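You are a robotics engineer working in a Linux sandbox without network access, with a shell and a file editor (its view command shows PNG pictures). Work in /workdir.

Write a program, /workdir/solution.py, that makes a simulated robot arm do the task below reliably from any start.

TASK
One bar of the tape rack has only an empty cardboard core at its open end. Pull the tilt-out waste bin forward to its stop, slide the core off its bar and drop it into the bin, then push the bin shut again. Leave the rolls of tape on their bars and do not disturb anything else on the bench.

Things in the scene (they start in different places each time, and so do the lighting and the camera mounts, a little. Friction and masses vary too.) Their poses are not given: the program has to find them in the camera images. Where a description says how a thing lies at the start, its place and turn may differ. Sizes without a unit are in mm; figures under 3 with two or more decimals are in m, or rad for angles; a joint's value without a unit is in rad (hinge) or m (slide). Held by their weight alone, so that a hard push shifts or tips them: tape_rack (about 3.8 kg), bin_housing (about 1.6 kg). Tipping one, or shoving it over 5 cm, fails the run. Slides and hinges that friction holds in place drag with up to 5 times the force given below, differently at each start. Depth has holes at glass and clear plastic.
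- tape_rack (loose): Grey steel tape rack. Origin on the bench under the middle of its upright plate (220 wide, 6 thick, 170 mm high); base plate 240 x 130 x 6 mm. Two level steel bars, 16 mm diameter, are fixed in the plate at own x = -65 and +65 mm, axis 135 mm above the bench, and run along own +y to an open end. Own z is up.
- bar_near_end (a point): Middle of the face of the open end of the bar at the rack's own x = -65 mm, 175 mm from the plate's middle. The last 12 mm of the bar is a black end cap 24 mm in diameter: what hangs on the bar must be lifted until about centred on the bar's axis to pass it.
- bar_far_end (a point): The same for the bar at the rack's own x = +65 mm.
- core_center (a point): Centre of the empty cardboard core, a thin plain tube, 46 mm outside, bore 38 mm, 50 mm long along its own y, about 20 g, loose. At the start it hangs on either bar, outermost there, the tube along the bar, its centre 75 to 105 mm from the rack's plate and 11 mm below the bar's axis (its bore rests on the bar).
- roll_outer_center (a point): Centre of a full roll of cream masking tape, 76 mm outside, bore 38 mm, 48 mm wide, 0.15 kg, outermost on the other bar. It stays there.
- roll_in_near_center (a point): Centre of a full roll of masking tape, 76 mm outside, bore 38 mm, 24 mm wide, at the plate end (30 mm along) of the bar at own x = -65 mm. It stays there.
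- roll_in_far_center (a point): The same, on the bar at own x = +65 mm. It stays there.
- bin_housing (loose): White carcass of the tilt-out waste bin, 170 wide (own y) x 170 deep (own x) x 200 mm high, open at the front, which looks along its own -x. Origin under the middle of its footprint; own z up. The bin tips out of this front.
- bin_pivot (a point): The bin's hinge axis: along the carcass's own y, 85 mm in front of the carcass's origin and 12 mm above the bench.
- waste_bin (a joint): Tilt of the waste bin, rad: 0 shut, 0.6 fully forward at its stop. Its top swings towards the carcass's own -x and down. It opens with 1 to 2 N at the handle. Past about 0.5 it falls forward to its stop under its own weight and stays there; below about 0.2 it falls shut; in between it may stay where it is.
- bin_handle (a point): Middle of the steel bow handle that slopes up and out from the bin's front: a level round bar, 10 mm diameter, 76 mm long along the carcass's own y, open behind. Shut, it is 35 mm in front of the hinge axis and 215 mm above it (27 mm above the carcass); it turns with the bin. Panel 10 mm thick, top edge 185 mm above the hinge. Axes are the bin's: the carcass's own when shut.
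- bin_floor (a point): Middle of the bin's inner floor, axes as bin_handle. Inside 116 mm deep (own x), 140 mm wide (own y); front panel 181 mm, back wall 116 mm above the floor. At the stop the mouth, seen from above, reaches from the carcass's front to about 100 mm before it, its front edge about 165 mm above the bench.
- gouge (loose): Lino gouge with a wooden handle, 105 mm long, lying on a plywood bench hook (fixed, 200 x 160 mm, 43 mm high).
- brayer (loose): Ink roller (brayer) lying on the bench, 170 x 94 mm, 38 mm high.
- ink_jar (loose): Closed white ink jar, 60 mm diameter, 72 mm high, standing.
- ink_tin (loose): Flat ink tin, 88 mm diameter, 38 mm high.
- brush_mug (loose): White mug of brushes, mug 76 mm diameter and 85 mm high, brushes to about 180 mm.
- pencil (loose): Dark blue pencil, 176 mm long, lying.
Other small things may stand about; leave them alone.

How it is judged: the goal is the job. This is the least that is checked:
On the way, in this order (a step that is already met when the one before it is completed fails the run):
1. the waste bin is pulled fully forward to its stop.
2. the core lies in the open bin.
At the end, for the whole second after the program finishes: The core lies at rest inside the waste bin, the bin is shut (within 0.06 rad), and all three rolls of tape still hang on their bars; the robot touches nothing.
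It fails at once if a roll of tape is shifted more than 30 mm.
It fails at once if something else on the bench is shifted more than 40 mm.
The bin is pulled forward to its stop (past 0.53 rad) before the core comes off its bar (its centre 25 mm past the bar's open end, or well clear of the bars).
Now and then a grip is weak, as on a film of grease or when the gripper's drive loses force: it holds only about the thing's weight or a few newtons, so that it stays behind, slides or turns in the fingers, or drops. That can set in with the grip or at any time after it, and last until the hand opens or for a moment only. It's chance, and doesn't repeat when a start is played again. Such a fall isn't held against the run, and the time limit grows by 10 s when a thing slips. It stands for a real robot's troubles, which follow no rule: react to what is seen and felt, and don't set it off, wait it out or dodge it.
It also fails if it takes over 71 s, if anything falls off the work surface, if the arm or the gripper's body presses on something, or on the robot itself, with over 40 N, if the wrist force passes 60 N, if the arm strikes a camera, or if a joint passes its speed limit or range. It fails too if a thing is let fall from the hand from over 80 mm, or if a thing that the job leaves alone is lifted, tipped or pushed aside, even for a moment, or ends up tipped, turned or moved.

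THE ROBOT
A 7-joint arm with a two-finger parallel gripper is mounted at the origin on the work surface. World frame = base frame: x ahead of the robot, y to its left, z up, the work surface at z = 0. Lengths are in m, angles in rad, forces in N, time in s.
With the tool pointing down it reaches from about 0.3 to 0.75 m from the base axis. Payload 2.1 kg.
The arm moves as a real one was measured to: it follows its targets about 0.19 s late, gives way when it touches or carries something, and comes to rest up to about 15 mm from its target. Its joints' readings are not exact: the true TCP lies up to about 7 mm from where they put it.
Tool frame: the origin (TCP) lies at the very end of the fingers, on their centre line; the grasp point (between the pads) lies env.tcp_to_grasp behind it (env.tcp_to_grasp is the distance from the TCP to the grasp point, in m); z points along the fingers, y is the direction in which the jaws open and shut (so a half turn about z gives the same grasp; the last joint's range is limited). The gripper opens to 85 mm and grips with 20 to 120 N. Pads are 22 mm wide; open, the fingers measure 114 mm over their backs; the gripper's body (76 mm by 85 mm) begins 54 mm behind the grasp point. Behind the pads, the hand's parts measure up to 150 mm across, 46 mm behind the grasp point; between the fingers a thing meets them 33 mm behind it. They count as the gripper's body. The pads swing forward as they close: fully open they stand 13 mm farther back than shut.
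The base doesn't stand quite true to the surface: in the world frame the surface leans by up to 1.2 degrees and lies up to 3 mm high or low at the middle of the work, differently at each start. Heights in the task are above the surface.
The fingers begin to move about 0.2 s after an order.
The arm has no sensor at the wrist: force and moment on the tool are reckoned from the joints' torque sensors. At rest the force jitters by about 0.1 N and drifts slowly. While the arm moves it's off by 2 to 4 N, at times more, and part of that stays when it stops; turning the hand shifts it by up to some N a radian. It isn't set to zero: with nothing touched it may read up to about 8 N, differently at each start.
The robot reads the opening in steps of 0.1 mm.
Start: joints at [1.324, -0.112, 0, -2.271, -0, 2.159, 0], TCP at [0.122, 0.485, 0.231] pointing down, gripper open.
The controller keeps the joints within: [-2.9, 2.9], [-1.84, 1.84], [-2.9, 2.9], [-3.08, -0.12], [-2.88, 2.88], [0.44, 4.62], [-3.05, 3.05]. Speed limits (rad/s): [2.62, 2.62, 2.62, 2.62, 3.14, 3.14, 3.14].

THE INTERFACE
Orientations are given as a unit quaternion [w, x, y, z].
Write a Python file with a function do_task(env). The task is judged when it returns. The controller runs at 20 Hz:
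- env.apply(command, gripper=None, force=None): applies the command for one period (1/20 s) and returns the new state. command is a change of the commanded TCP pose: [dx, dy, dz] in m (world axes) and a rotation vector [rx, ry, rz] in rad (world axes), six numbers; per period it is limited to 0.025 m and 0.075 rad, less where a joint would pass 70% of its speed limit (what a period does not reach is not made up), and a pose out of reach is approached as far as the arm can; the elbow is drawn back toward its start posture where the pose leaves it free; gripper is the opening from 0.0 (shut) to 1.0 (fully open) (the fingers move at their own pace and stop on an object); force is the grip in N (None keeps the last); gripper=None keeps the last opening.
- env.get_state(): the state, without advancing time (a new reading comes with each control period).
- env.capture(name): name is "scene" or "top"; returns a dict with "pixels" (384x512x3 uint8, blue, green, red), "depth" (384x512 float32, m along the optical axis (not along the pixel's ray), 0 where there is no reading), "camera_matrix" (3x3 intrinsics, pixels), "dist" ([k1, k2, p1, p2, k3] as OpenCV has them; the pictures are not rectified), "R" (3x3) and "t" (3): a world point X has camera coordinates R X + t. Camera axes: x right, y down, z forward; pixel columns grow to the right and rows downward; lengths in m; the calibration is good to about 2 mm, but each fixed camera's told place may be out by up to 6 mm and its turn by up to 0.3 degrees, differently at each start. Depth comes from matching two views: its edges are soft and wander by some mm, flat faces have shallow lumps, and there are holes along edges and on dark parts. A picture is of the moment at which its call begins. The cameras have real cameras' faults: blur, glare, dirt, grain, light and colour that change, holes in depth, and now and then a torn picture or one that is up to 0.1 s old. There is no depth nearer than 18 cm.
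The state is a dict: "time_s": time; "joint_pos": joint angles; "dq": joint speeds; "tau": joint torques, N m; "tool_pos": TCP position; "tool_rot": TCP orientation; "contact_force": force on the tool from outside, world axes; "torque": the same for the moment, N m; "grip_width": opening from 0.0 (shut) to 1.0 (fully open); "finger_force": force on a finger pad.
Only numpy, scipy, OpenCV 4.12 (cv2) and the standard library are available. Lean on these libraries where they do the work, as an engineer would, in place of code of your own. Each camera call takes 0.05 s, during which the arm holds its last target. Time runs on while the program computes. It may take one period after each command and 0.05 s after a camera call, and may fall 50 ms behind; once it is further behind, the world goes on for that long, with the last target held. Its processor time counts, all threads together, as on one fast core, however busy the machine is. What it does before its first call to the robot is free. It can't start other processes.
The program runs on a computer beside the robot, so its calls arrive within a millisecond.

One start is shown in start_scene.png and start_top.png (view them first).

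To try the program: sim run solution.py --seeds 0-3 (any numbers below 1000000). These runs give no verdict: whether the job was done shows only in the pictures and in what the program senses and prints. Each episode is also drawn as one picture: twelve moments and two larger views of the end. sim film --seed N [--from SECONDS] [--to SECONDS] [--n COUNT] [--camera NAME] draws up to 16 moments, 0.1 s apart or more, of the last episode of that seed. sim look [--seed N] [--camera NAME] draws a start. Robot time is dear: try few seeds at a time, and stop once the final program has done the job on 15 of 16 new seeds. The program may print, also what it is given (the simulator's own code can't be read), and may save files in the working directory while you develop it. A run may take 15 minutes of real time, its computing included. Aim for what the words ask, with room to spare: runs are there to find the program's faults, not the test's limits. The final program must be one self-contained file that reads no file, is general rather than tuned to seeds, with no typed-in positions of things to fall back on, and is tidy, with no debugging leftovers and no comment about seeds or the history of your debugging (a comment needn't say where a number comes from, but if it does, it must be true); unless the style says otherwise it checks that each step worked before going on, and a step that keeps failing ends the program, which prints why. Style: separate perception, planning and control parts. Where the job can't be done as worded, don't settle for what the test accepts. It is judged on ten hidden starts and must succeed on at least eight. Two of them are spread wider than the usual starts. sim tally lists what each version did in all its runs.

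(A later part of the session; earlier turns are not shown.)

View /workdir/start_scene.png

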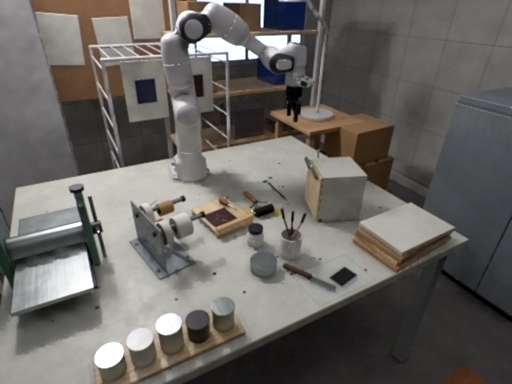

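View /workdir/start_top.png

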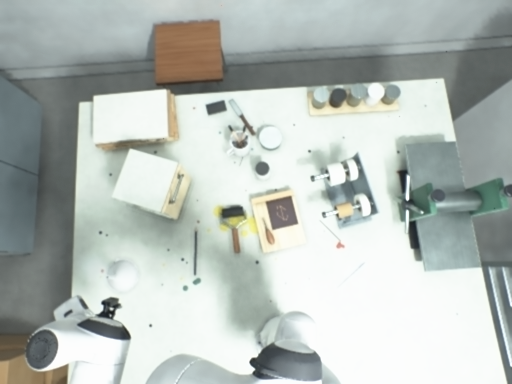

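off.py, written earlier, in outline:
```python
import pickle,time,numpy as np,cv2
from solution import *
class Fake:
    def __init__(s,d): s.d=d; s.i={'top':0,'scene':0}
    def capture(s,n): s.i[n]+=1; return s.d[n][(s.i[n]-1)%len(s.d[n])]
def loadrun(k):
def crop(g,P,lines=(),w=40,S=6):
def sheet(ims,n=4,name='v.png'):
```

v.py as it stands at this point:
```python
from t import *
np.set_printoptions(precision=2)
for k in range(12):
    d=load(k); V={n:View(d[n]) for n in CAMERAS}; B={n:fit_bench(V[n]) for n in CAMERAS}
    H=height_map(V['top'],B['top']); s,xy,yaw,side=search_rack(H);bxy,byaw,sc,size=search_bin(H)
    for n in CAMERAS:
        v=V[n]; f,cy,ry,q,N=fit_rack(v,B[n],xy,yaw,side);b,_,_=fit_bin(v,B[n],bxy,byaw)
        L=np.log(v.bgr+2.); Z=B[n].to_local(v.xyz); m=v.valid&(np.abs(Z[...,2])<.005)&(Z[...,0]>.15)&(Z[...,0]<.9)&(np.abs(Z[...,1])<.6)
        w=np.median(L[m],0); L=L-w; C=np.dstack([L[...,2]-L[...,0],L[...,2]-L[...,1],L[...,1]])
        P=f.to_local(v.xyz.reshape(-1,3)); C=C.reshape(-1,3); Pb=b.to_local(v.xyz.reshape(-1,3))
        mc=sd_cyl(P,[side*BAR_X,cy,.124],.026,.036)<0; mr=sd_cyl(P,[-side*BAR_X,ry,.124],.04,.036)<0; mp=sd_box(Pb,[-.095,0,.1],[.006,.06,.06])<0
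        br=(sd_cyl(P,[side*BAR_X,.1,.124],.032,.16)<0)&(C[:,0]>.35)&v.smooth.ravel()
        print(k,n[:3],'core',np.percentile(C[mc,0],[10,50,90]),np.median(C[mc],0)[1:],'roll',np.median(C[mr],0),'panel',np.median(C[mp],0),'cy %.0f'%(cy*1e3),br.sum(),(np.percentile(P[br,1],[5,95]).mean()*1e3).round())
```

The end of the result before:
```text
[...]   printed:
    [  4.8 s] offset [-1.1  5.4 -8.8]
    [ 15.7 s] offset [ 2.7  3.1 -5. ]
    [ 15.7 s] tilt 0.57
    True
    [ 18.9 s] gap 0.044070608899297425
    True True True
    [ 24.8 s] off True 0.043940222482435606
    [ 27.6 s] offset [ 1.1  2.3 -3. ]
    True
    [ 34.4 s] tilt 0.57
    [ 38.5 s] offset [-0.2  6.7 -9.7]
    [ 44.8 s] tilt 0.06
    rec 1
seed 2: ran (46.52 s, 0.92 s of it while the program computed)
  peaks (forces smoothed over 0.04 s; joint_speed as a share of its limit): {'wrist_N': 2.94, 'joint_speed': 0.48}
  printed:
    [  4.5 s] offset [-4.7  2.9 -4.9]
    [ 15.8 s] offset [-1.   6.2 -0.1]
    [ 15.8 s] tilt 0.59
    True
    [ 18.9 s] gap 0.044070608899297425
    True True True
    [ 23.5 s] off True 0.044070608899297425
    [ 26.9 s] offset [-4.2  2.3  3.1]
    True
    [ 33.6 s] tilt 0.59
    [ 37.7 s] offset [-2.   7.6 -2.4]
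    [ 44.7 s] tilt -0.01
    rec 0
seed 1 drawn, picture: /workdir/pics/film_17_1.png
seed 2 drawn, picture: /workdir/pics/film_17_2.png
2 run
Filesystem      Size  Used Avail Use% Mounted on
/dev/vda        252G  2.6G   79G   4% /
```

```bash
cd /workdir; export OMP_NUM_THREADS=1 OPENBLAS_NUM_THREADS=1; cat > v.py <<'E'
from off import *
ims=[]
for k in (0,1):
    log,G,sc=loadrun(k)
    for g in G[2:]:
        if g['n']=='top' or g['t']>25: P=sc.housing.to_world([-.12,0,.17]); 
        else: P=g['T'].p
        if g['n']=='scene' and g['t']<10 : continue
        ims.append(crop(g,P,w=40,S=4))
    if k==1: trace(log,4,45,5)
sheet(ims,6)
# open bin geometry
log,G,sc=loadrun(1); B=tilted_bin(sc.housing,.6); out=[]
for g in G:
  if 32<g['t']<36:
    P=B.to_local(g['v'].points()); P=P[within(P,[-.06,-.1,-.02],[.16,.1,.24])]
    for a,b,c in((0,2,1),(1,2,0)):
        im=np.full((900,700,3),255,np.uint8); o=200 if a==0 else 350
        for q in range(-300,300,20): cv2.line(im,(o+q*3,0),(o+q*3,900),(220,)*3 if q%100 else (100,)*3); cv2.line(im,(0,800+q*3),(700,800+q*3),(220,)*3 if q%100 else (100,)*3)
        col=cv2.applyColorMap(np.clip((P[:,c]+(.1 if c==1 else .04))/.2*255,0,255).astype(np.uint8)[None],cv2.COLORMAP_TURBO)[0]
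        for p,cc in zip(P,col): cv2.circle(im,(int(o+p[a]*3000),int(800-p[2]*3000)),2,cc.tolist(),-1)
        out.append(cv2.resize(im,None,fx=.7,fy=.7,interpolation=cv2.INTER_AREA))
sheet(out,4,'w.png')
E
python3 v.py
```

View /workdir/v.png

View /workdir/w.png

```text
4.02 [517.8 296.8 253.6] [ 4.3  0.2 -3.7] trim [ 0.4  4.3 -1.6] F [-4.7 -1.2 -1.2] gap 36.0 ff 0.0
4.27 [517.8 296.8 253.6] [ 4.9  0.9 -3.2] trim [-2.4  4.2  0.2] F [-4.4 -1.4 -2.2] gap 36.0 ff 0.0
4.52 [517.8 296.8 253.6] [ 2.3  1.6 -1.2] trim [-4.2  3.6  1.2] F [-3.5 -1.8 -3.3] gap 36.0 ff 0.0
4.97 [517.3 299.4 249.2] [-1.2  3.9 -4. ] trim [-4.5  3.   1.2] F [-3.4 -1.4 -2.9] gap 36.0 ff 0.0
5.22 [517.8 297.  251.7] [-0.3  4.7 -3.3] trim [-4.4  2.1  1.7] F [-4.1 -0.3 -1.8] gap 36.0 ff 0.0
5.47 [517.3 299.5 235.5] [ 1.5 -0.2 16.8] trim [-4.7  0.9  2. ] F [-3.7 -1.   0.2] gap 36.0 ff 0.0
5.72 [516.7 302.4 216.1] [-3.5 -2.8 24.2] trim [-4.1  0.8  0.1] F [-4.4 -2.3  1. ] gap 36.0 ff 0.0
5.97 [516.5 303.5 209.1] [-5.4 -1.8 10.1] trim [-1.9  1.1 -3.3] F [-5.3 -1.7  0.7] gap 36.0 ff 0.0
6.22 [516.5 303.5 209.1] [-4.2 -1.  -1.7] trim [ 0.8  1.4 -4. ] F [-5.3 -1.8  0.4] gap 36.0 ff 0.0
6.47 [516.5 303.5 209.1] [-3.2 -1.4 -2.5] trim [ 2.7  1.9 -2.8] F [-6.  -1.4  0. ] gap 36.0 ff 0.0
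6.72 [516.5 303.5 209.1] [-2.8 -1.1 -2.1] trim [ 4.2  2.4 -1.6] F [-5.7 -1.7 -0.6] gap 36.0 ff 0.0
6.97 [516.5 303.5 209.1] [-1.6 -0.1 -0.4] trim [ 5.2  2.4 -1.2] F [-4.6 -1.7 -1. ] gap 36.0 ff 0.0
7.22 [516.7 301.1 208.7] [-1.1  3.   1. ] trim [ 5.6  2.4 -1.3] F [-4.8 -1.9 -1.3] gap 36.0 ff 0.0
7.47 [517.6 292.1 206.9] [-0.5  9.4  2.7] trim [ 5.7  2.  -1.5] F [-5.8 -0.7 -0.9] gap 25.9 ff 0.0
7.72 [518.9 278.3 203.3] [ 2.7 13.7  5.3] trim [ 4.8  1.5 -2. ] F [-5.2  1.1  1.4] gap 25.9 ff 0.8
7.97 [520.5 261.7 197.5] [ 4.9 18.6  5.9] trim [ 3.2  0.1 -2.6] F [-3.3 -0.9  1.7] gap 25.9 ff 0.7
8.22 [522.2 244.  189.5] [ 6.3 17.5  5. ] trim [ 0.9 -1.1 -2.4] F [-3.   1.  -0.1] gap 25.9 ff 0.6
8.47 [523.7 227.2 179.9] [ 5.9 15.2  6.4] trim [-1.3 -1.7 -2.1] F [-3.7 -0.   0.2] gap 25.9 ff 0.5
8.72 [525.  212.7 169.8] [ 3.  12.3  6.7] trim [-3.  -2.  -1.8] F [-3.5 -0.2 -0.5] gap 25.9 ff 0.4
8.97 [526.  201.6 160.8] [-0.7  8.4  6.9] trim [-3.4 -2.  -1.7] F [-3.7 -0.1 -1.3] gap 25.9 ff 0.4
9.22 [526.6 194.9 154.6] [-3.5  3.5  6.7] trim [-2.7 -1.8 -2.1] F [-3.2 -1.  -0.4] gap 25.9 ff 0.3
9.47 [526.7 193.1 152.9] [-3.8 -2.1  3.2] trim [-0.8 -0.6 -3.2] F [-3.7 -1.5 -0.6] gap 25.9 ff 0.2
9.72 [526.7 193.1 152.9] [-3.7 -3.5  0.3] trim [ 1.1  1.4 -3.6] F [-3.4 -1.8 -0. ] gap 25.9 ff 0.0
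9.97 [526.7 193.1 152.9] [-3.6 -1.3 -0.8] trim [ 3.   2.4 -3.6] F [-4.5 -3.3 -0.9] gap 25.9 ff 0.0
10.22 [526.7 193.1 152.9] [-3.2 -0.6 -1.2] trim [ 4.8  2.6 -3.2] F [-4.1 -3.5 -1.1] gap 25.9 ff 0.0
10.47 [526.7 193.1 152.9] [-2.1 -0.5 -0.9] trim [ 6.2  2.6 -2.9] F [-4.4 -3.1 -1.1] gap 25.9 ff 0.0
10.72 [526.7 193.1 152.9] [-0.7 -0.2 -0.4] trim [ 6.7  2.6 -2.8] F [-4.7 -3.2 -1.6] gap 25.9 ff 0.0
10.97 [526.8 192.4 154.3] [-0.1  1.  -1.7] trim [ 6.7  2.6 -2.8] F [-4.2 -3.2 -1.6] gap 36.0 ff 0.0
11.22 [528.6 178.6 182.8] [  0.3  14.3 -28.6] trim [ 6.6  2.5 -2.7] F [-5.  -2.5 -3.1] gap 36.0 ff 0.0
11.47 [529.3 173.6 210. ] [ 10.1   9.4 -36.7] trim [4.9 1.3 0.2] F [-2.7 -2.9 -3.1] gap 36.0 ff 0.0
11.72 [529.3 173.6 295.4] [  9.8   3.8 -85.2] trim [4.4 1.  0.7] F [-3.7 -3.  -6. ] gap 56.5 ff 0.0
11.97 [528.9 165.8 300. ] [10.9 13.7 -7.7] trim [ 1.4 -0.6  5.3] F [-2.7 -2.8 -1.1] gap 74.1 ff 0.0
12.22 [527.3 137.3 300. ] [ 5.3 30.3  9. ] trim [-0.6 -2.   3.4] F [-2.7 -0.3 -1.6] gap 74.1 ff 0.0
12.47 [525.   93.5 300. ] [ 0.7 42.3  2.5] trim [-0.7 -2.8  2.8] F [-2.8 -0.5 -0.6] gap 74.1 ff 0.0
12.72 [522.1  40.2 300. ] [ 1.  49.1  2.1] trim [-0.6 -3.2  2.7] F [-2.8 -1.4 -1.7] gap 74.1 ff 0.0
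12.97 [519.  -16.6 300. ] [ 2.7 52.   1.7] trim [-0.6 -3.6  2.6] F [-0.6 -1.  -1.6] gap 74.1 ff 0.0
13.22 [516. -71. 300.] [ 3.7 49.6  0.5] trim [-0.6 -4.1  2.6] F [-0.3 -0.6 -0.5] gap 74.1 ff 0.0
13.47 [ 513.5 -117.2  300. ] [ 1.5 41.6 -0.5] trim [-0.6 -4.6  2.6] F [ 1.4  0.7 -0.5] gap 74.1 ff 0.0
13.72 [ 511.8 -149.2  300. ] [ 5.4 26.5  1.8] trim [-0.9 -5.   2.5] F [ 0.7  1.1 -1.5] gap 74.1 ff 0.0
13.97 [ 511.2 -161.2  300. ] [4.4 7.2 1.9] trim [-2.3 -5.   2. ] F [ 0.7  1.5 -1.3] gap 74.1 ff 0.0
14.22 [ 511.2 -161.2  259.9] [ 2.  -3.3 39.8] trim [-3.1 -4.7  1.6] F [2.3 0.8 1.8] gap 74.1 ff 0.0
14.47 [ 511.2 -161.2  189.6] [ 1.2 -2.7 73. ] trim [-3.2 -4.5  1.1] F [ 1.  -0.1  1. ] gap 74.1 ff 0.0
14.72 [ 511.2 -161.2  162.4] [-3.1 -2.1 28.5] trim [-3.  -4.3 -0.8] F [ 2.1 -0.6  0.2] gap 74.1 ff 0.0
14.97 [ 511.2 -161.2  162.4] [-5.5 -2.2 -5.1] trim [-0.1 -3.3 -1.3] F [0.4 0.7 0.5] gap 74.1 ff 0.0
15.22 [ 511.2 -161.2  162.4] [-3.7 -2.6 -4.3] trim [ 2.4 -2.2  1.4] F [-0.1  0.  -0.9] gap 74.1 ff 0.0
15.47 [ 511.2 -161.2  162.4] [-0.9 -3.  -1.9] trim [ 3.3 -0.7  2.9] F [ 0.1 -0.4 -1.7] gap 74.1 ff 0.0
16.23 [ 513.1 -162.3  164.2] [ 2.6 -3.4  1.2] trim [3.2 0.6 3.2] F [-1.  -0.8 -1.8] gap 74.1 ff 0.0
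16.48 [ 511.1 -161.2  160.8] [ 4.9 -3.4  4.6] trim [2.3 1.8 2.9] F [-0.6 -1.6 -1.5] gap 74.1 ff 0.0
16.73 [ 510.9 -161.2  146.8] [ 3.2 -1.3 16.3] trim [0.4 2.6 1.6] F [ 0.3 -1.1  1.1] gap 74.1 ff 0.0
16.98 [ 510.6 -161.2  126. ] [-0.8  0.3 25.5] trim [ 0.3  2.6 -0.4] F [ 0.3 -0.9  1.2] gap 74.1 ff 0.0
17.23 [ 510.3 -161.1  108.1] [-2.4  0.9 21. ] trim [ 0.8  2.6 -2.9] F [0.7 1.2 1.1] gap 74.1 ff 0.0
17.48 [ 510.2 -161.1  102.4] [-2.3  1.   5.4] trim [ 1.8  2.3 -4.6] F [ 1.6 -0.   0.9] gap 74.1 ff 0.0
17.73 [ 510.2 -161.1  102.4] [-2.1  0.9 -3. ] trim [ 2.8  2.  -4. ] F [1.1 0.2 0.9] gap 74.1 ff 0.0
17.98 [ 510.2 -161.1  102.4] [-1.9  1.  -3. ] trim [ 3.7  1.8 -2.4] F [1.  0.1 0.9] gap 74.1 ff 0.0
18.23 [ 510.2 -161.1  102.4] [-1.7  1.1 -2.9] trim [ 4.5  1.4 -0.9] F [ 0.7 -0.4  0.6] gap 74.1 ff 0.0
18.48 [ 510.2 -161.1  102.4] [-0.3  0.6 -1.8] trim [4.8 1.2 0.2] F [-0.  -0.4 -0.1] gap 74.1 ff 0.0
18.73 [ 510.2 -161.1  102.4] [ 0.6  0.4 -1.1] trim [4.8 1.2 0.7] F [ 0.  -0.4 -0.7] gap 61.2 ff 0.0
19.12 [ 510.3 -161.1  102.8] [ 1.1  0.1 -1. ] trim [4.6 1.2 1. ] F [-0.1 -1.  -1.2] gap 44.1 ff 25.5
19.38 [ 510.4 -161.1  111.6] [ 1.3  0.2 -9.6] trim [4.2 1.2 1.2] F [ 0.5 -0.9 -1.6] gap 44.1 ff 25.5
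19.62 [ 509.7 -157.9  113.4] [ 5.5 -4.1 -6.6] trim [2.6 1.2 4. ] F [ 0.1 -1.3 -2.2] gap 44.1 ff 25.5
19.88 [ 506.2 -142.9  113.4] [ 10.3 -16.2  -1.3] trim [-0.1  1.9  5.3] F [ 0.9 -3.5 -2.3] gap 44.1 ff 25.5
20.12 [ 502.6 -126.8  113.5] [ 12.2 -18.2   0.2] trim [-3.1  3.6  5.3] F [ 1.5 -2.2 -1.2] gap 44.1 ff 25.5
20.38 [ 501.3 -121.2  113.5] [ 6.7 -5.2 -0.2] trim [-6.5  5.1  5.3] F [ 1.7 -1.3 -2.1] gap 44.1 ff 25.5
20.62 [ 501.3 -121.2  113.5] [1.  2.5 0.7] trim [-8.1  4.6  5.2] F [ 3.  -2.4 -1.5] gap 44.1 ff 25.5
20.88 [ 501.3 -121.2  113.5] [-1.1  3.   1.2] trim [-7.9  3.1  4.9] F [ 2.8 -2.6 -1.1] gap 44.1 ff 25.5
21.12 [ 501.3 -121.2  113.5] [-1.3  3.   1.2] trim [-7.4  1.5  4.5] F [ 2.8 -2.6 -0.9] gap 44.1 ff 25.5
21.38 [ 501.3 -121.2  113.5] [-1.3  2.9  1.2] trim [-6.9 -0.1  4. ] F [ 2.6 -2.5 -0.9] gap 44.1 ff 25.5
21.77 [ 501.2 -120.7  113.5] [-1.6  0.9  1.2] trim [-6.3 -1.2  3.6] F [ 2.5 -1.4 -0.5] gap 44.1 ff 25.5
22.02 [ 500.  -115.5  113.6] [-0.5 -4.6  1.1] trim [-5.6 -1.5  3.2] F [ 2.2 -1.3 -0.5] gap 44.1 ff 25.5
22.27 [ 497.8 -105.8  113.6] [  1.4 -12.2   0.5] trim [-5.4 -0.4  3. ] F [ 2.2 -3.2  0.3] gap 44.1 ff 25.5
22.52 [494.8 -93.1 113.7] [  2.9 -13.9  -1.3] trim [-5.4  1.2  3.1] F [ 1.2 -2.8  0.4] gap 44.1 ff 25.5
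22.77 [491.6 -78.8 113.7] [  3.2 -12.8  -1.2] trim [-5.5  1.9  3.5] F [ 2.6 -1.7 -0.3] gap 44.1 ff 25.5
23.02 [488.3 -64.3 113.8] [  2.3 -12.   -0.3] trim [-5.5  1.9  3.6] F [ 1.2 -0.8 -0.1] gap 44.1 ff 25.5
23.27 [485.3 -51.2 113.8] [  0.6 -10.6   0.3] trim [-5.2  1.9  3.6] F [ 2.1 -1.5 -0.3] gap 44.1 ff 25.5
23.52 [482.9 -40.8 113.9] [ 0.  -8.1  0.6] trim [-4.6  1.9  3.5] F [ 2.  -1.3 -0.6] gap 43.9 ff 30.1
23.77 [481.5 -34.6 113.9] [-0.6 -4.4  0.6] trim [-3.9  1.9  3.5] F [ 2.2 -1.5 -0.9] gap 43.9 ff 30.1
24.02 [481.2 -33.4 113.9] [-1.4  0.1  0.7] trim [-3.3  1.9  3.4] F [ 2.2 -1.5 -1.3] gap 43.9 ff 30.1
24.27 [481.2 -33.4 113.9] [-1.3  1.4  0.9] trim [-2.7  1.5  3.1] F [ 1.7 -1.9 -1.1] gap 43.9 ff 30.1
24.52 [481.2 -33.4 113.9] [-1.1  1.4  0.9] trim [-2.3  0.9  2.9] F [ 1.7 -1.7 -1.5] gap 43.9 ff 30.1
24.77 [481.2 -33.4 113.9] [-1.   1.5  1. ] trim [-1.9  0.3  2.6] F [ 1.7 -1.6 -1.2] gap 43.9 ff 30.1
25.18 [481.2 -33.4 168.2] [ -0.4   0.8 -52.2] trim [-1.8  0.2  2.5] F [ 1.8 -0.4 -2.5] gap 43.9 ff 30.1
25.43 [481.2 -33.4 263.1] [   2.6    0.  -102.9] trim [-1.9  0.2  2.9] F [ 1.2 -0.7 -3.5] gap 43.9 ff 30.1
25.68 [481.5 -31.6 300. ] [  4.2  -2.8 -35.6] trim [-2.2  0.2  4.5] F [ 2.3  0.6 -0. ] gap 43.9 ff 30.1
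25.93 [489.7  23.5 300. ] [ -7.4 -54.1  10.4] trim [-2.7  0.3  4.8] F [ 1.1 -2.3 -0.5] gap 43.9 ff 30.1
26.18 [504.  120.5 300. ] [-17.8 -96.4   3.8] trim [-2.6  0.7  4.6] F [ 1.2 -1.8 -1.9] gap 43.9 ff 30.1
26.43 [517.7 212.8 300. ] [-21.4 -89.    3.6] trim [-2.4  1.1  4.5] F [ 1.  -3.1 -0.9] gap 43.9 ff 30.1
26.68 [523.8 253.9 300. ] [-18.1 -41.3   4.8] trim [-1.4  2.2  4.2] F [ 1.  -2.6 -1.3] gap 43.9 ff 30.1
26.93 [523.8 253.9 252.1] [-9.  -3.5 46.6] trim [1.  4.1 3.7] F [ 0.5 -2.3  0.6] gap 43.9 ff 30.1
27.18 [523.8 253.9 248.3] [-0.9 -0.3 13.1] trim [ 1.5  4.1 -1.8] F [ 1.3 -2.7 -1.5] gap 43.9 ff 30.1
27.43 [523.8 253.9 248.3] [ 0.1  0.3 -4. ] trim [ 1.5  4.1 -1.7] F [ 0.8 -1.6 -1.1] gap 43.9 ff 30.1
27.82 [521.8 256.1 243.1] [ 1.7 -1.9  3.8] trim [ 1.1  4.  -0. ] F [ 0.3 -2.1 -1.8] gap 43.9 ff 30.1
28.07 [521.  263.8 224.8] [ 2.2 -6.4 19.3] trim [ 0.7  3.9 -0.3] F [ 2.  -2.9 -0.7] gap 43.9 ff 30.1
28.32 [519.8 274.2 200.1] [ 0.3 -9.2 27.3] trim [ 0.7  3.9 -1.7] F [ 2.4 -2.8 -0.8] gap 43.9 ff 30.1
28.57 [518.6 285.4 173.5] [  0.  -10.6  26.6] trim [ 0.7  4.1 -2.8] F [ 1.2 -2.6 -0.5] gap 43.9 ff 30.1
28.82 [517.5 295.5 149.7] [  0.2 -10.2  22.1] trim [ 0.8  4.4 -3.6] F [ 1.4 -2.2 -1.1] gap 43.9 ff 30.1
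29.07 [516.7 302.4 133.3] [-0.2 -6.7 14.3] trim [ 0.9  4.8 -4.2] F [ 2.1 -1.1 -0.4] gap 43.9 ff 30.1
29.32 [516.5 304.3 128.7] [-1.  -1.7  1.9] trim [ 1.1  5.  -4.3] F [ 0.7 -1.9 -1.1] gap 43.9 ff 30.1
29.57 [516.5 304.3 128.7] [-1.6 -0.4 -3.4] trim [ 1.7  5.  -3. ] F [ 1.2 -1.6 -0.1] gap 43.9 ff 30.1
29.82 [516.5 304.3 128.7] [-1.4 -0.4 -3.3] trim [ 2.3  5.  -1.3] F [ 1.2 -1.8 -0.5] gap 43.9 ff 30.1
30.07 [516.5 304.3 128.7] [-1.2 -0.3 -3.1] trim [2.8 5.  0.4] F [ 0.7 -1.9 -0.5] gap 43.9 ff 30.1
30.48 [516.5 304.3 128.7] [-0.   0.2 -2. ] trim [2.9 5.  1.6] F [ 0.6 -0.7 -2. ] gap 43.9 ff 30.1
30.73 [516.5 304.3 128.7] [ 0.7  0.4 -1.3] trim [2.8 5.  2.2] F [ 0.6 -0.9 -1.9] gap 56.7 ff 0.0
30.98 [517.1 300.6 137.5] [ 0.7  4.4 -9.6] trim [2.5 5.  2.5] F [ 0.7 -0.9 -2.3] gap 58.0 ff 0.0
31.23 [519.6 283.3 178.5] [  2.   21.2 -43.1] trim [2.3 4.7 2.8] F [ 0.4 -0.5 -4.1] gap 58.0 ff 0.0
31.48 [522.5 263.4 225.7] [  4.6  28.3 -49.9] trim [1.8 3.8 3.8] F [ 1.  -1.5 -3. ] gap 58.0 ff 0.0
31.73 [523.8 253.9 248.3] [  6.6  15.4 -19. ] trim [0.6 2.1 4.9] F [ 0.3 -1.2 -2.5] gap 58.0 ff 0.0
31.98 [523.8 253.9 296.2] [  4.3   4.5 -39.7] trim [-0.6  0.8  4.8] F [ 1.  -0.5 -4. ] gap 58.0 ff 0.0
32.23 [508.5 262.8 300. ] [18.1 -3.5 -6.2] trim [-1.1 -0.3  6.8] F [ 1.1 -2.3 -1.9] gap 58.0 ff 0.0
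32.48 [454.4 293.9 300. ] [ 60.2 -27.9   8.3] trim [-1.7 -0.6  6.5] F [ 3.3 -3.7 -0.6] gap 58.0 ff 0.0
32.73 [375.9 339.2 300. ] [ 81.9 -34.6   5.6] trim [-2.3 -0.6  6.3] F [ 2.8 -3.  -0.9] gap 58.0 ff 0.0
32.98 [288.1 389.8 300. ] [ 82.8 -32.6   7.7] trim [-2.6 -0.7  6.1] F [ 2.2 -2.7 -0.2] gap 58.0 ff 0.0
33.23 [206.5 436.9 300. ] [ 71.1 -30.1   8.7] trim [-2.8 -0.9  5.9] F [ 1.7 -1.8 -0.7] gap 58.0 ff 0.0
33.48 [146.3 471.6 300. ] [ 48.4 -26.3   4.2] trim [-3.  -1.   5.7] F [ 0.4 -1.7 -1.5] gap 58.0 ff 0.0
33.73 [122.8 485.1 300. ] [ 14.  -15.8   6. ] trim [-2.9 -0.2  5. ] F [ 0.7 -2.1 -0.7] gap 58.0 ff 0.0
33.98 [122.8 485.1 300. ] [-4.7 -1.8  5.5] trim [-1.3  2.1  1.7] F [ 0.4 -3.2 -0.4] gap 58.0 ff 0.0
34.23 [122.8 485.1 300. ] [0.6 1.  0.7] trim [-0.3  2.1  0.3] F [-0.4 -2.   0.5] gap 58.0 ff 0.0
34.83 [126.3 482.5 300. ] [-3.4  4.8 -1. ] trim [-1.1  1.3  0.6] F [ 0.4 -2.5  0.2] gap 58.0 ff 0.0
35.08 [161.2 455.9 300. ] [-32.4  29.7   0.1] trim [-1.1  0.8  0.7] F [-3.2  0.   0.4] gap 37.6 ff 0.0
35.33 [224.1 408.2 300. ] [-52.2  52.8  -0.9] trim [-1.   0.3  0.7] F [-2.2 -1.1 -0.7] gap 36.0 ff 0.0
35.58 [302.7 348.4 300. ] [-64.4  59.3   0.1] trim [-1.  -0.   0.7] F [-2.8 -1.7 -1.2] gap 36.0 ff 0.0
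35.83 [385.  285.9 300. ] [-67.5  55.    1.6] trim [-1.  -0.2  0.7] F [-2.4 -0.  -1.4] gap 36.0 ff 0.0
36.08 [458.7 229.9 300. ] [-70.   41.2   1.9] trim [-0.8 -0.2  0.6] F [-4.3 -1.7 -2.5] gap 36.0 ff 0.0
36.33 [511.9 189.5 300. ] [-57.1  26.8   3. ] trim [-0.2 -0.   0.5] F [-4.4 -3.3 -2.1] gap 36.0 ff 0.0
36.58 [532.3 174.  300. ] [-23.6   6.1   0.4] trim [1.6 0.5 0.4] F [-3.5 -3.1 -2.3] gap 36.0 ff 0.0
36.83 [532.3 174.  253.9] [-0.1 -5.7 41.9] trim [3.2 1.6 0.6] F [-4.4 -3.9  1. ] gap 36.0 ff 0.0
37.08 [532.3 174.  195.8] [ 1.6 -1.3 62.5] trim [ 3.2  1.7 -0.1] F [-4.4 -2.5  1.2] gap 36.0 ff 0.0
37.33 [532.3 174.  193.3] [ 0.2 -0.4  2.6] trim [ 3.   1.7 -3.9] F [-3.3 -2.5 -1.8] gap 36.0 ff 0.0
37.58 [532.3 174.  193.3] [ 2.3 -0.6 -6.9] trim [ 2.6  1.8 -0.2] F [-4.4 -2.1 -2.3] gap 36.0 ff 0.0
37.83 [532.3 174.  193.3] [ 5.1 -0.7 -2.6] trim [0.3 1.9 2.3] F [-3.9 -2.3 -3.6] gap 36.0 ff 0.0
38.08 [532.3 174.  193.3] [3.6 0.1 0.5] trim [-2.2  1.9  2.5] F [-2.6 -2.1 -3.5] gap 36.0 ff 0.0
38.33 [532.3 174.  193.3] [0.8 0.6 0.9] trim [-3.   1.9  2.3] F [-1.5 -2.5 -3.1] gap 36.0 ff 0.0
38.73 [532.2 174.3 192.8] [-1.4  4.5 -5.2] trim [-3.   1.8  2.2] F [-1.5 -2.2 -2.8] gap 36.0 ff 0.0
38.98 [531.8 177.  186.9] [ 1.  -1.2  4.8] trim [-3.   1.   2.7] F [-2.6 -2.2 -3. ] gap 36.0 ff 0.0
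39.23 [530.6 185.5 169.3] [ 0.  -8.  21.1] trim [-3.   1.   1.9] F [-2.5 -3.  -0.7] gap 36.0 ff 0.0
39.48 [529.6 192.6 154.5] [-3.5 -7.1 20.8] trim [-2.1  1.4 -1.1] F [-4.  -2.6 -0.3] gap 36.0 ff 0.0
39.73 [529.5 193.5 152.8] [-4.7 -0.5  3.5] trim [ 0.3  1.7 -4.2] F [-3.7 -2.  -0.8] gap 36.0 ff 0.0
39.98 [529.5 193.5 152.8] [-4.3 -0.9 -3.1] trim [ 2.7  1.7 -3.4] F [-4.7 -2.  -0.8] gap 36.0 ff 0.0
40.23 [529.5 193.5 152.8] [-3.2 -1.6 -2.4] trim [ 4.8  2.3 -2. ] F [-5.3 -1.9 -1.5] gap 36.0 ff 0.0
40.48 [529.5 193.5 152.8] [-1.3 -0.6 -0.3] trim [ 5.7  2.7 -1.5] F [-5.6 -2.2 -2.6] gap 36.0 ff 0.0
40.73 [529.3 195.2 154.5] [-0.3 -1.7 -1. ] trim [ 5.8  2.7 -1.6] F [-5.2 -2.7 -2.8] gap 36.0 ff 0.0
40.98 [528.7 201.7 160.5] [ 0.9 -5.3 -5.5] trim [ 5.8  2.7 -1.6] F [-3.6 -4.1 -2.6] gap 25.9 ff 0.0
41.23 [527.7 212.4 169.2] [  3.3  -8.3 -10.4] trim [ 5.4  2.6 -1. ] F [-3.9 -4.6 -2.9] gap 25.9 ff 0.8
41.48 [526.3 226.3 179.1] [  5.5 -14.8 -14.7] trim [4.2 3.1 0.8] F [-5.1 -5.3 -2. ] gap 25.9 ff 0.7
41.73 [524.6 242.5 188.5] [  6.  -15.6 -12.4] trim [2.8 4.1 2.7] F [-3.6 -5.  -1.7] gap 25.9 ff 0.5
41.98 [522.8 259.4 196.4] [  6.2 -13.1  -8.3] trim [1.4 4.2 3.6] F [-2.5 -3.8 -1.8] gap 25.9 ff 0.4
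42.23 [521.1 275.5 202.3] [  6.4 -11.3  -5.6] trim [-0.2  4.   3.9] F [-3.5 -4.7 -1.9] gap 25.9 ff 0.3
42.48 [519.7 288.7 206. ] [ 3.1 -8.8 -1.7] trim [-1.4  3.6  3.9] F [-3.2 -2.9 -2.3] gap 25.9 ff 0.2
42.73 [518.8 297.3 207.9] [-1.  -5.7  2.7] trim [-1.2  3.3  2.6] F [-3.9 -3.8 -2.8] gap 25.9 ff 0.1
42.98 [518.6 299.6 208.3] [-2.  -0.4  3.7] trim [-0.2  3.2  0.4] F [-4.7 -3.9 -1.5] gap 25.9 ff 0.1
43.23 [518.6 299.6 208.3] [-0.9  2.1  1.1] trim [ 0.4  2.4 -0.7] F [-5.3 -2.8 -0.4] gap 25.9 ff 0.0
43.48 [518.6 299.6 208.3] [-0.3  2.3 -0.7] trim [ 0.4  1.3 -0.7] F [-4.6 -2.7 -0.3] gap 25.9 ff 0.0
43.73 [518.6 299.6 208.3] [ 0.3  1.3 -0.8] trim [ 0.4  0.5 -0.5] F [-4.7 -2.  -1.4] gap 25.9 ff 0.0
43.98 [518.6 299.6 208.3] [ 0.8  0.4 -0.8] trim [ 0.3  0.4 -0.4] F [-4.5 -2.  -1.1] gap 36.0 ff 0.0
44.23 [519.3 296.  230.5] [ -0.    3.8 -22.4] trim [ 0.2  0.4 -0.2] F [-4.7 -2.1 -2.9] gap 36.0 ff 0.0
44.48 [520.  292.5 252.7] [  2.1   5.9 -27.4] trim [-0.1 -0.1  1.6] F [-3.3 -2.4 -2.7] gap 36.0 ff 0.0
44.73 [520.  292.5 296.5] [  3.7   2.6 -42.3] trim [-0.7 -0.7  3.4] F [-3.5 -2.5 -4.8] gap 36.0 ff 0.0
```

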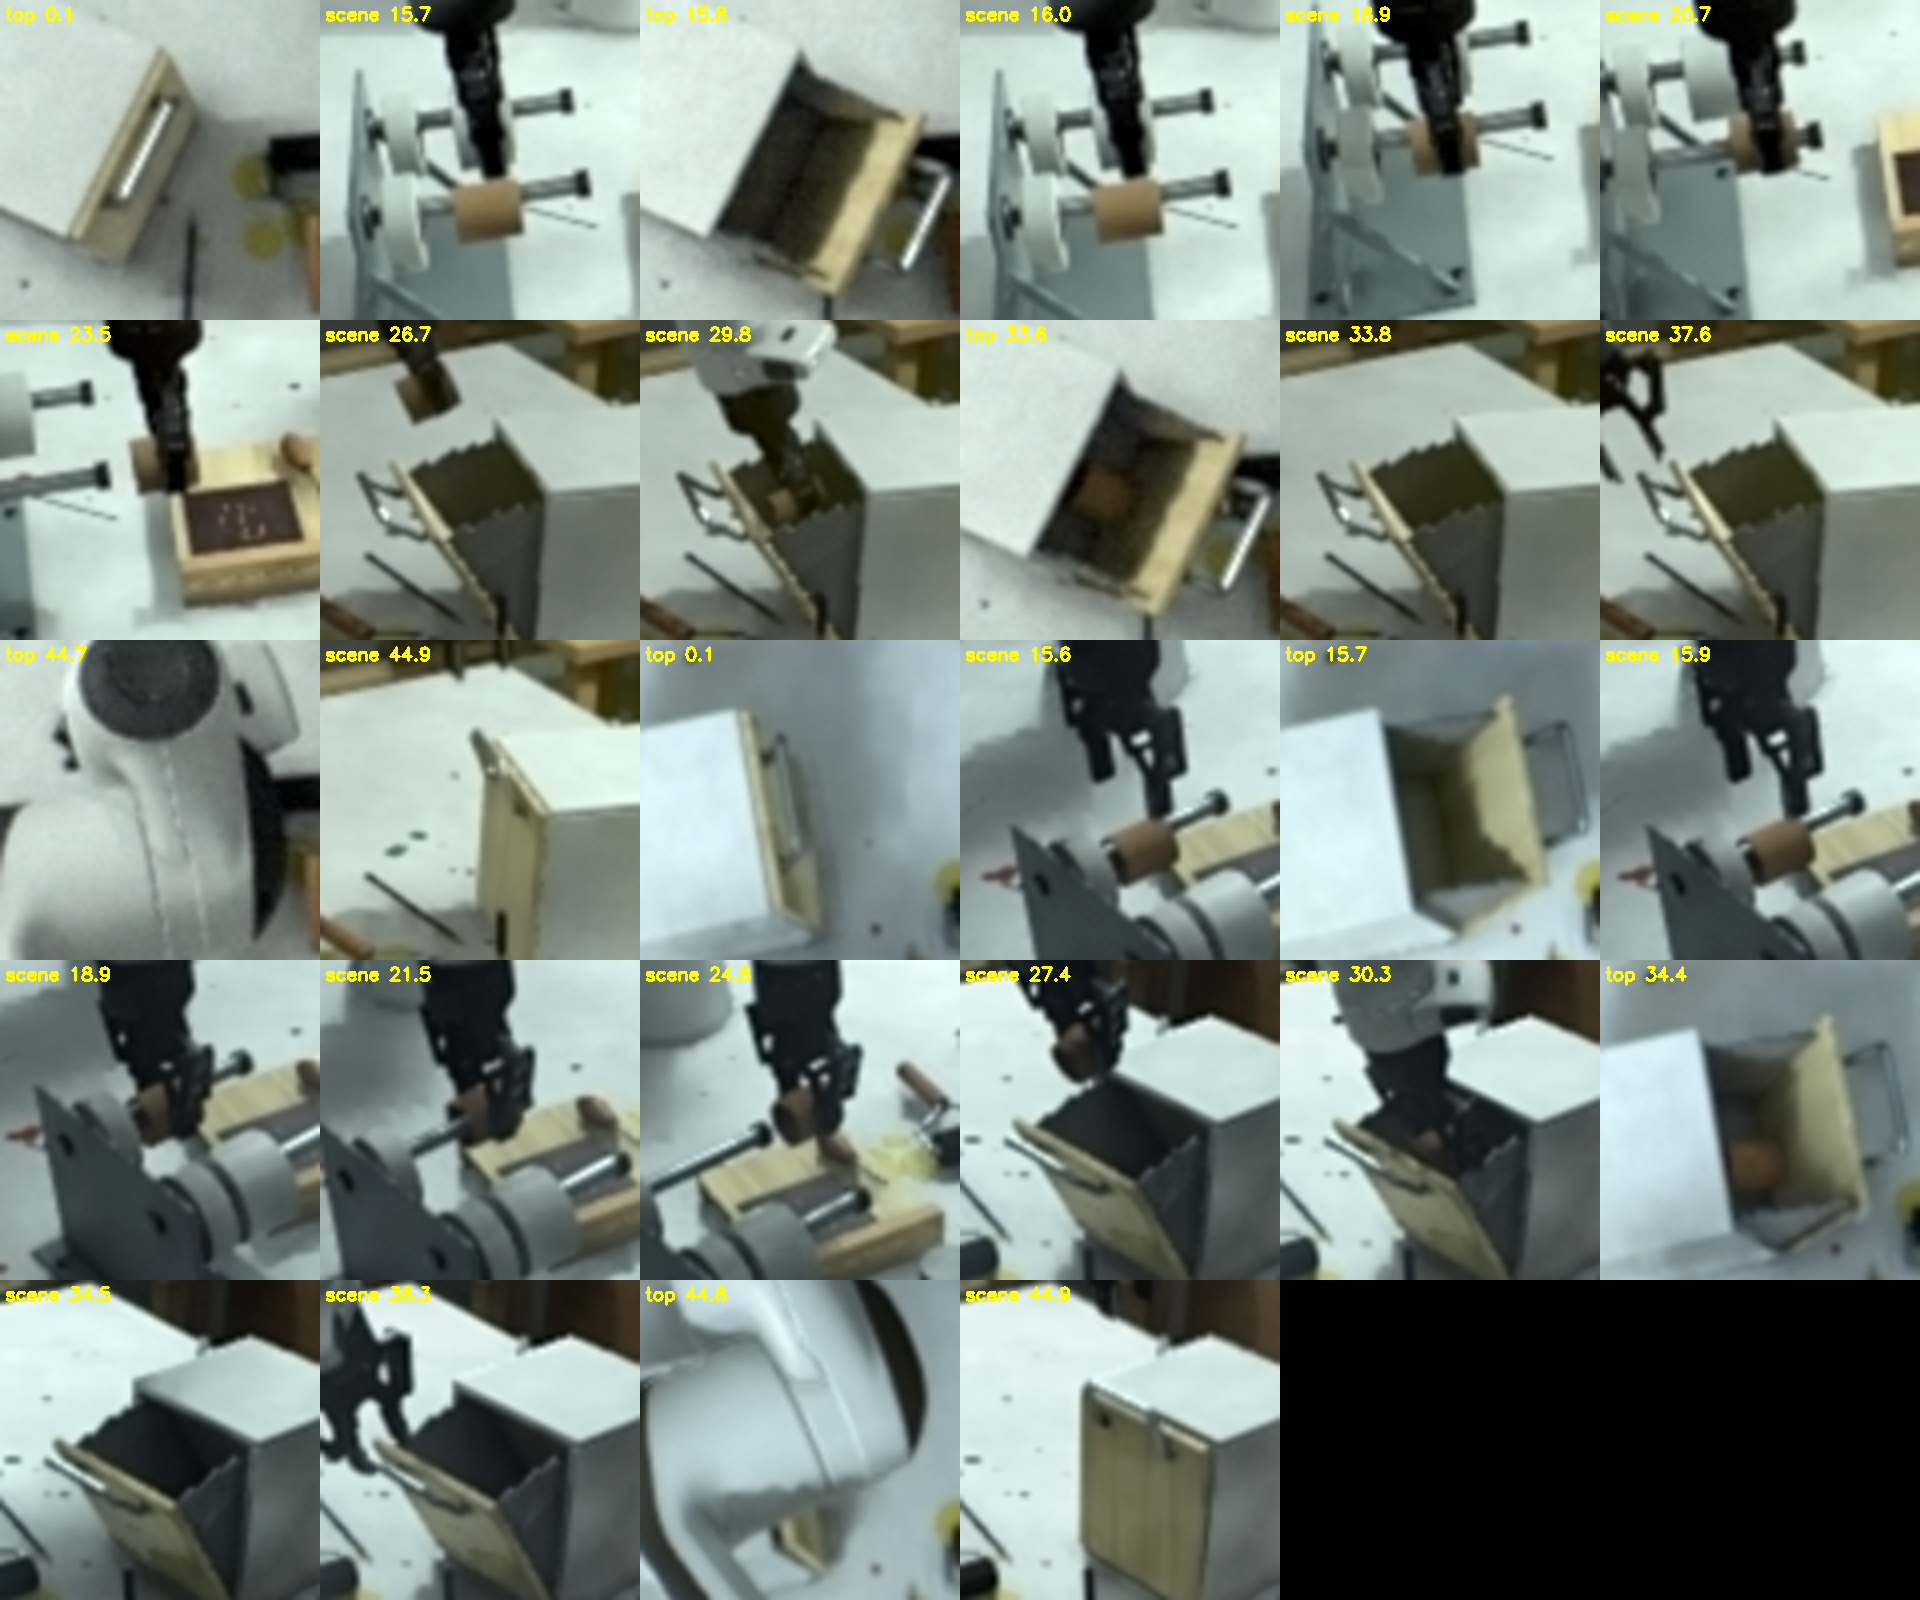

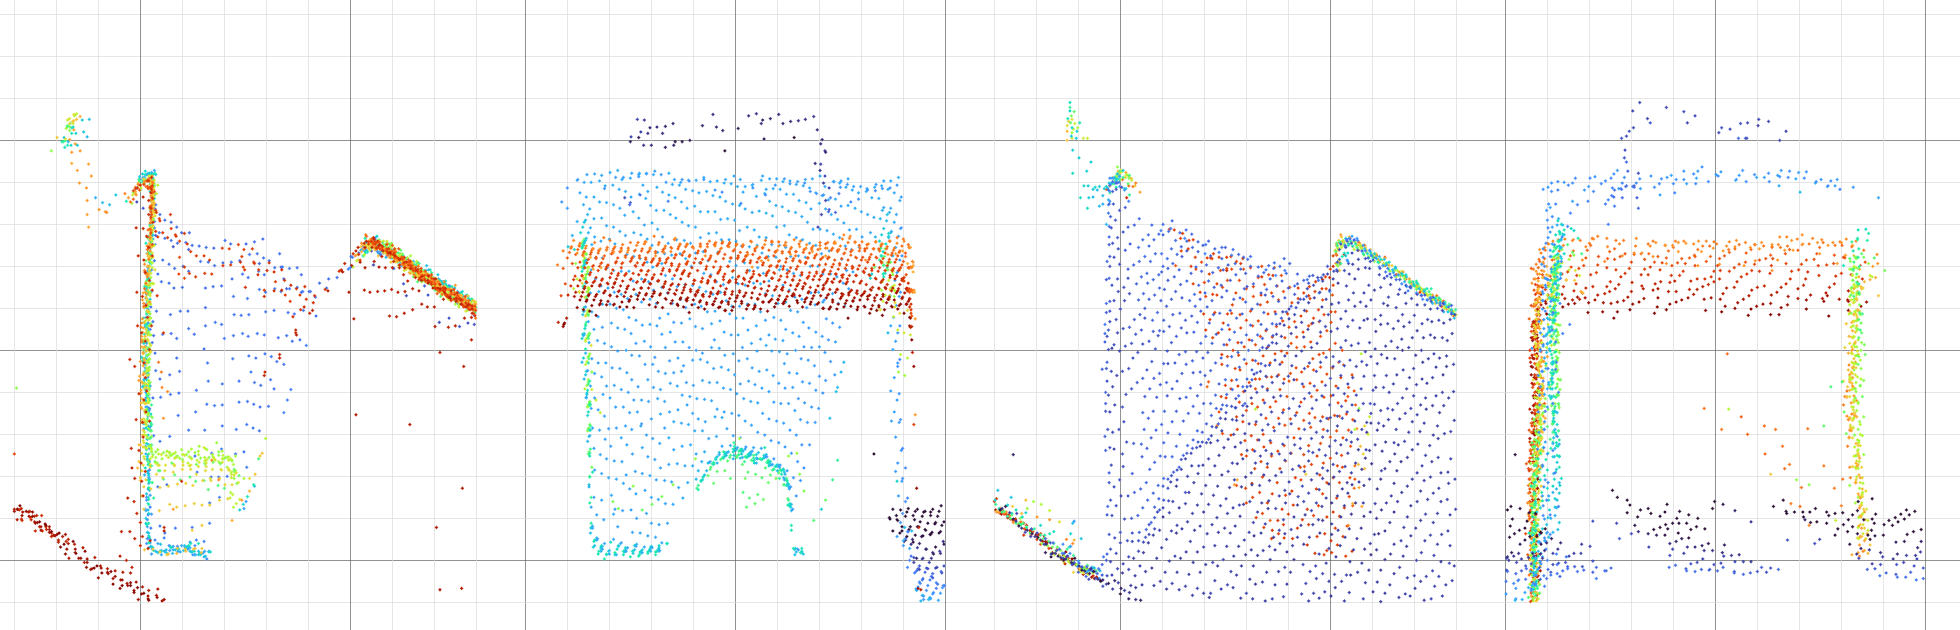

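```bash
cd /workdir; export OMP_NUM_THREADS=1 OPENBLAS_NUM_THREADS=1; cat > v.py <<'E'
from off import *
from scipy.optimize import nnls
A=[];b=[]
for k in (0,1):
    log,G,sc=loadrun(k)
    c=np.array([g-0+tr[:3]+(st['tool_pos']-p) for st,g,p,tr,_ in log]); p=np.array([l[0]['tool_pos'] for l in log]); t=np.array([l[0]['time_s'] for l in log])
    dc,dp=np.diff(c,axis=0),np.diff(p,axis=0)
    for i in range(12,len(dc)):
        if t[i+1]-t[i-12]<0.68:
            for a in range(3): A.append(dc[i-11:i+1,a][::-1]); b.append(dp[i,a])
    # panel faces
    H=sc.housing; sets=[]
    for g in G:
        tl=0 if g['t']<1.5 else .6 if (15<g['t']<16.1 or 33<g['t']<35) else None
        if tl is None or len(g['c'])<3: continue
        B=tilted_bin(H,tl); P=B.to_local(g['v'].points()); P=P[within(P,[-.02,-.06,.06],[.012,.06,.15])]
        if len(P)>20: cf=np.polyfit(P[:,2]-.1,P[:,0],1); print(k,g['n'],round(g['t']),tl,'eye %.2f'%B.to_local(g['v'].camera.pose.p)[0],len(P),'x %.1f slope %.3f'%(np.median(P[:,0])*1e3,cf[0]))
    for g in G:
        if g['n']=='scene' and 18<g['t']<28:
            T=g['T'].shifted(g['off']); s=fit_hand(g['v'].points(),T,g['gap']); P=T.to_local(g['v'].points()); P=P[within(P,[-.06,-.03,-.05],[.06,.03,.03])]
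            W=g['v'].warmth(sc.bench); Q=T.to_local(g['v'].points(W>.25)); Q=Q[within(Q,[-.04,-.04,-.05],[.04,.04,.02])]
            x,sh=robust_fit(lambda x: sd_cylinder(Q[:,[1,0,2]],[x[0],0,x[1]],CORE_R,.06),[0,-.017])
            print('  t',round(g['t'],1),'hand',None if s is None else T.R.T@s*1e3,len(P),np.percentile(P[:,0],[2,98])*1e3,'core y,z',x*1e3,len(Q))
w=np.linalg.lstsq(np.array(A),np.array(b),rcond=None)[0]; print(np.round(w,2).tolist(),w.sum(),w@np.arange(12)); w=nnls(np.array(A),np.array(b))[0];print(np.round(w,2).tolist(),w@np.arange(12)/w.sum())
trace(log,23,23.8,1)
E
python3 v.py
```

```text
0 scene 0 0 eye -0.43 134 x -10.2 slope 0.008
0 top 16 0.6 eye 0.48 331 x 2.1 slope 0.003
0 top 34 0.6 eye 0.48 329 x 2.0 slope -0.008
  t 18.9 hand [-1.8 -0.2 -0.8] 162 [-59.   55.2] core y,z [  0.5 -18.1] 80
  t 20.7 hand [-2.5 -0.9  1.6] 127 [-57.8  37.9] core y,z [  0.7 -17.9] 67
  t 23.5 hand [-0.3 -0.2 -1.7] 81 [-57.8  20.1] core y,z [  5.1 -14.6] 85
  t 26.7 hand [-3.3 -1.8 -4.7] 44 [-22.7  13.1] core y,z [  8.1 -39.4] 58
1 scene 0 0 eye -0.86 451 x -10.3 slope 0.015
1 top 16 0.6 eye 0.52 337 x 3.6 slope 0.015
1 top 34 0.6 eye 0.52 341 x 3.5 slope 0.015
  t 18.9 hand [ 0.3 -1.1  3.8] 138 [-55.8   1.7] core y,z [ -0.3 -20.4] 40
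  t 21.5 hand [ 0.4 -0.1  3.9] 144 [-55.3  -2.4] core y,z [  9.8 -16.7] 9
  t 24.8 hand [-0.7 -0.2  0.1] 123 [-55.2   2.5] core y,z [ -3.8 -16.5] 10
  t 27.4 hand [-0.4 -1.9 -1.6] 99 [-17.7   0.3] core y,z [  0. -17.] 0
[-0.01, 0.06, 0.1, 0.18, 0.21, 0.19, 0.13, 0.07, 0.01, 0.03, -0.09, 0.11] 0.9897096835393314 4.559235919617912
[0.0, 0.03, 0.11, 0.18, 0.21, 0.19, 0.15, 0.06, 0.0, 0.0, 0.0, 0.06] 4.589048477204748
23.02 [488.3 -64.3 113.8] [  2.3 -12.   -0.3] trim [-5.5  1.9  3.6] F [ 1.2 -0.8 -0.1] gap 44.1 ff 25.5
23.07 [487.6 -61.5 113.8] [  2.  -11.7  -0.2] trim [-5.5  1.9  3.6] F [ 1.1 -0.2  0.4] gap 44.1 ff 25.5
23.12 [487.  -58.8 113.8] [  1.7 -11.5   0. ] trim [-5.4  1.9  3.6] F [ 1.5 -1.4 -0.1] gap 44.1 ff 25.5
23.18 [486.4 -56.2 113.8] [  1.3 -11.3   0.1] trim [-5.4  1.9  3.6] F [ 1.7 -1.1 -0.4] gap 44.1 ff 25.5
23.23 [485.8 -53.6 113.8] [  1.  -10.9   0.2] trim [-5.3  1.9  3.6] F [ 2.9 -1.4 -0.7] gap 44.1 ff 25.5
23.27 [485.3 -51.2 113.8] [  0.6 -10.6   0.3] trim [-5.2  1.9  3.6] F [ 2.1 -1.5 -0.3] gap 44.1 ff 25.5
23.32 [484.7 -48.8 113.9] [  0.5 -10.2   0.4] trim [-5.1  1.9  3.6] F [ 1.6 -2.  -0.8] gap 43.9 ff 28.7
23.38 [484.2 -46.6 113.9] [ 0.3 -9.7  0.5] trim [-5.   1.9  3.6] F [ 1.9 -2.4 -0.4] gap 44.5 ff 8.6
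23.43 [483.7 -44.5 113.9] [ 0.2 -9.2  0.5] trim [-4.8  1.9  3.5] F [ 2.3 -1.8 -0.7] gap 44.6 ff 2.3
23.48 [483.3 -42.6 113.9] [ 0.2 -8.7  0.6] trim [-4.7  1.9  3.5] F [ 2.1 -1.3 -0.3] gap 43.9 ff 30.1
23.52 [482.9 -40.8 113.9] [ 0.  -8.1  0.6] trim [-4.6  1.9  3.5] F [ 2.  -1.3 -0.6] gap 43.9 ff 30.1
23.57 [482.5 -39.2 113.9] [-0.1 -7.4  0.6] trim [-4.4  1.9  3.5] F [ 2.1 -0.9 -0.7] gap 43.9 ff 30.1
23.62 [482.2 -37.7 113.9] [-0.2 -6.8  0.6] trim [-4.3  1.9  3.5] F [ 2.  -1.5 -0.6] gap 43.9 ff 30.1
23.68 [481.9 -36.5 113.9] [-0.3 -6.   0.6] trim [-4.2  1.9  3.5] F [ 2.  -1.5 -0.9] gap 43.9 ff 30.1
23.73 [481.7 -35.4 113.9] [-0.5 -5.2  0.6] trim [-4.   1.9  3.5] F [ 2.  -1.5 -1.1] gap 43.9 ff 30.1
23.77 [481.5 -34.6 113.9] [-0.6 -4.4  0.6] trim [-3.9  1.9  3.5] F [ 2.2 -1.5 -0.9] gap 43.9 ff 30.1
numpy/_core/fromnumeric.py:3860: RuntimeWarning: Mean of empty slice.
  return _methods._mean(a, axis=axis, dtype=dtype,
numpy/_core/_methods.py:144: RuntimeWarning: invalid value encountered in scalar divide
  ret = ret.dtype.type(ret / rcount)
```

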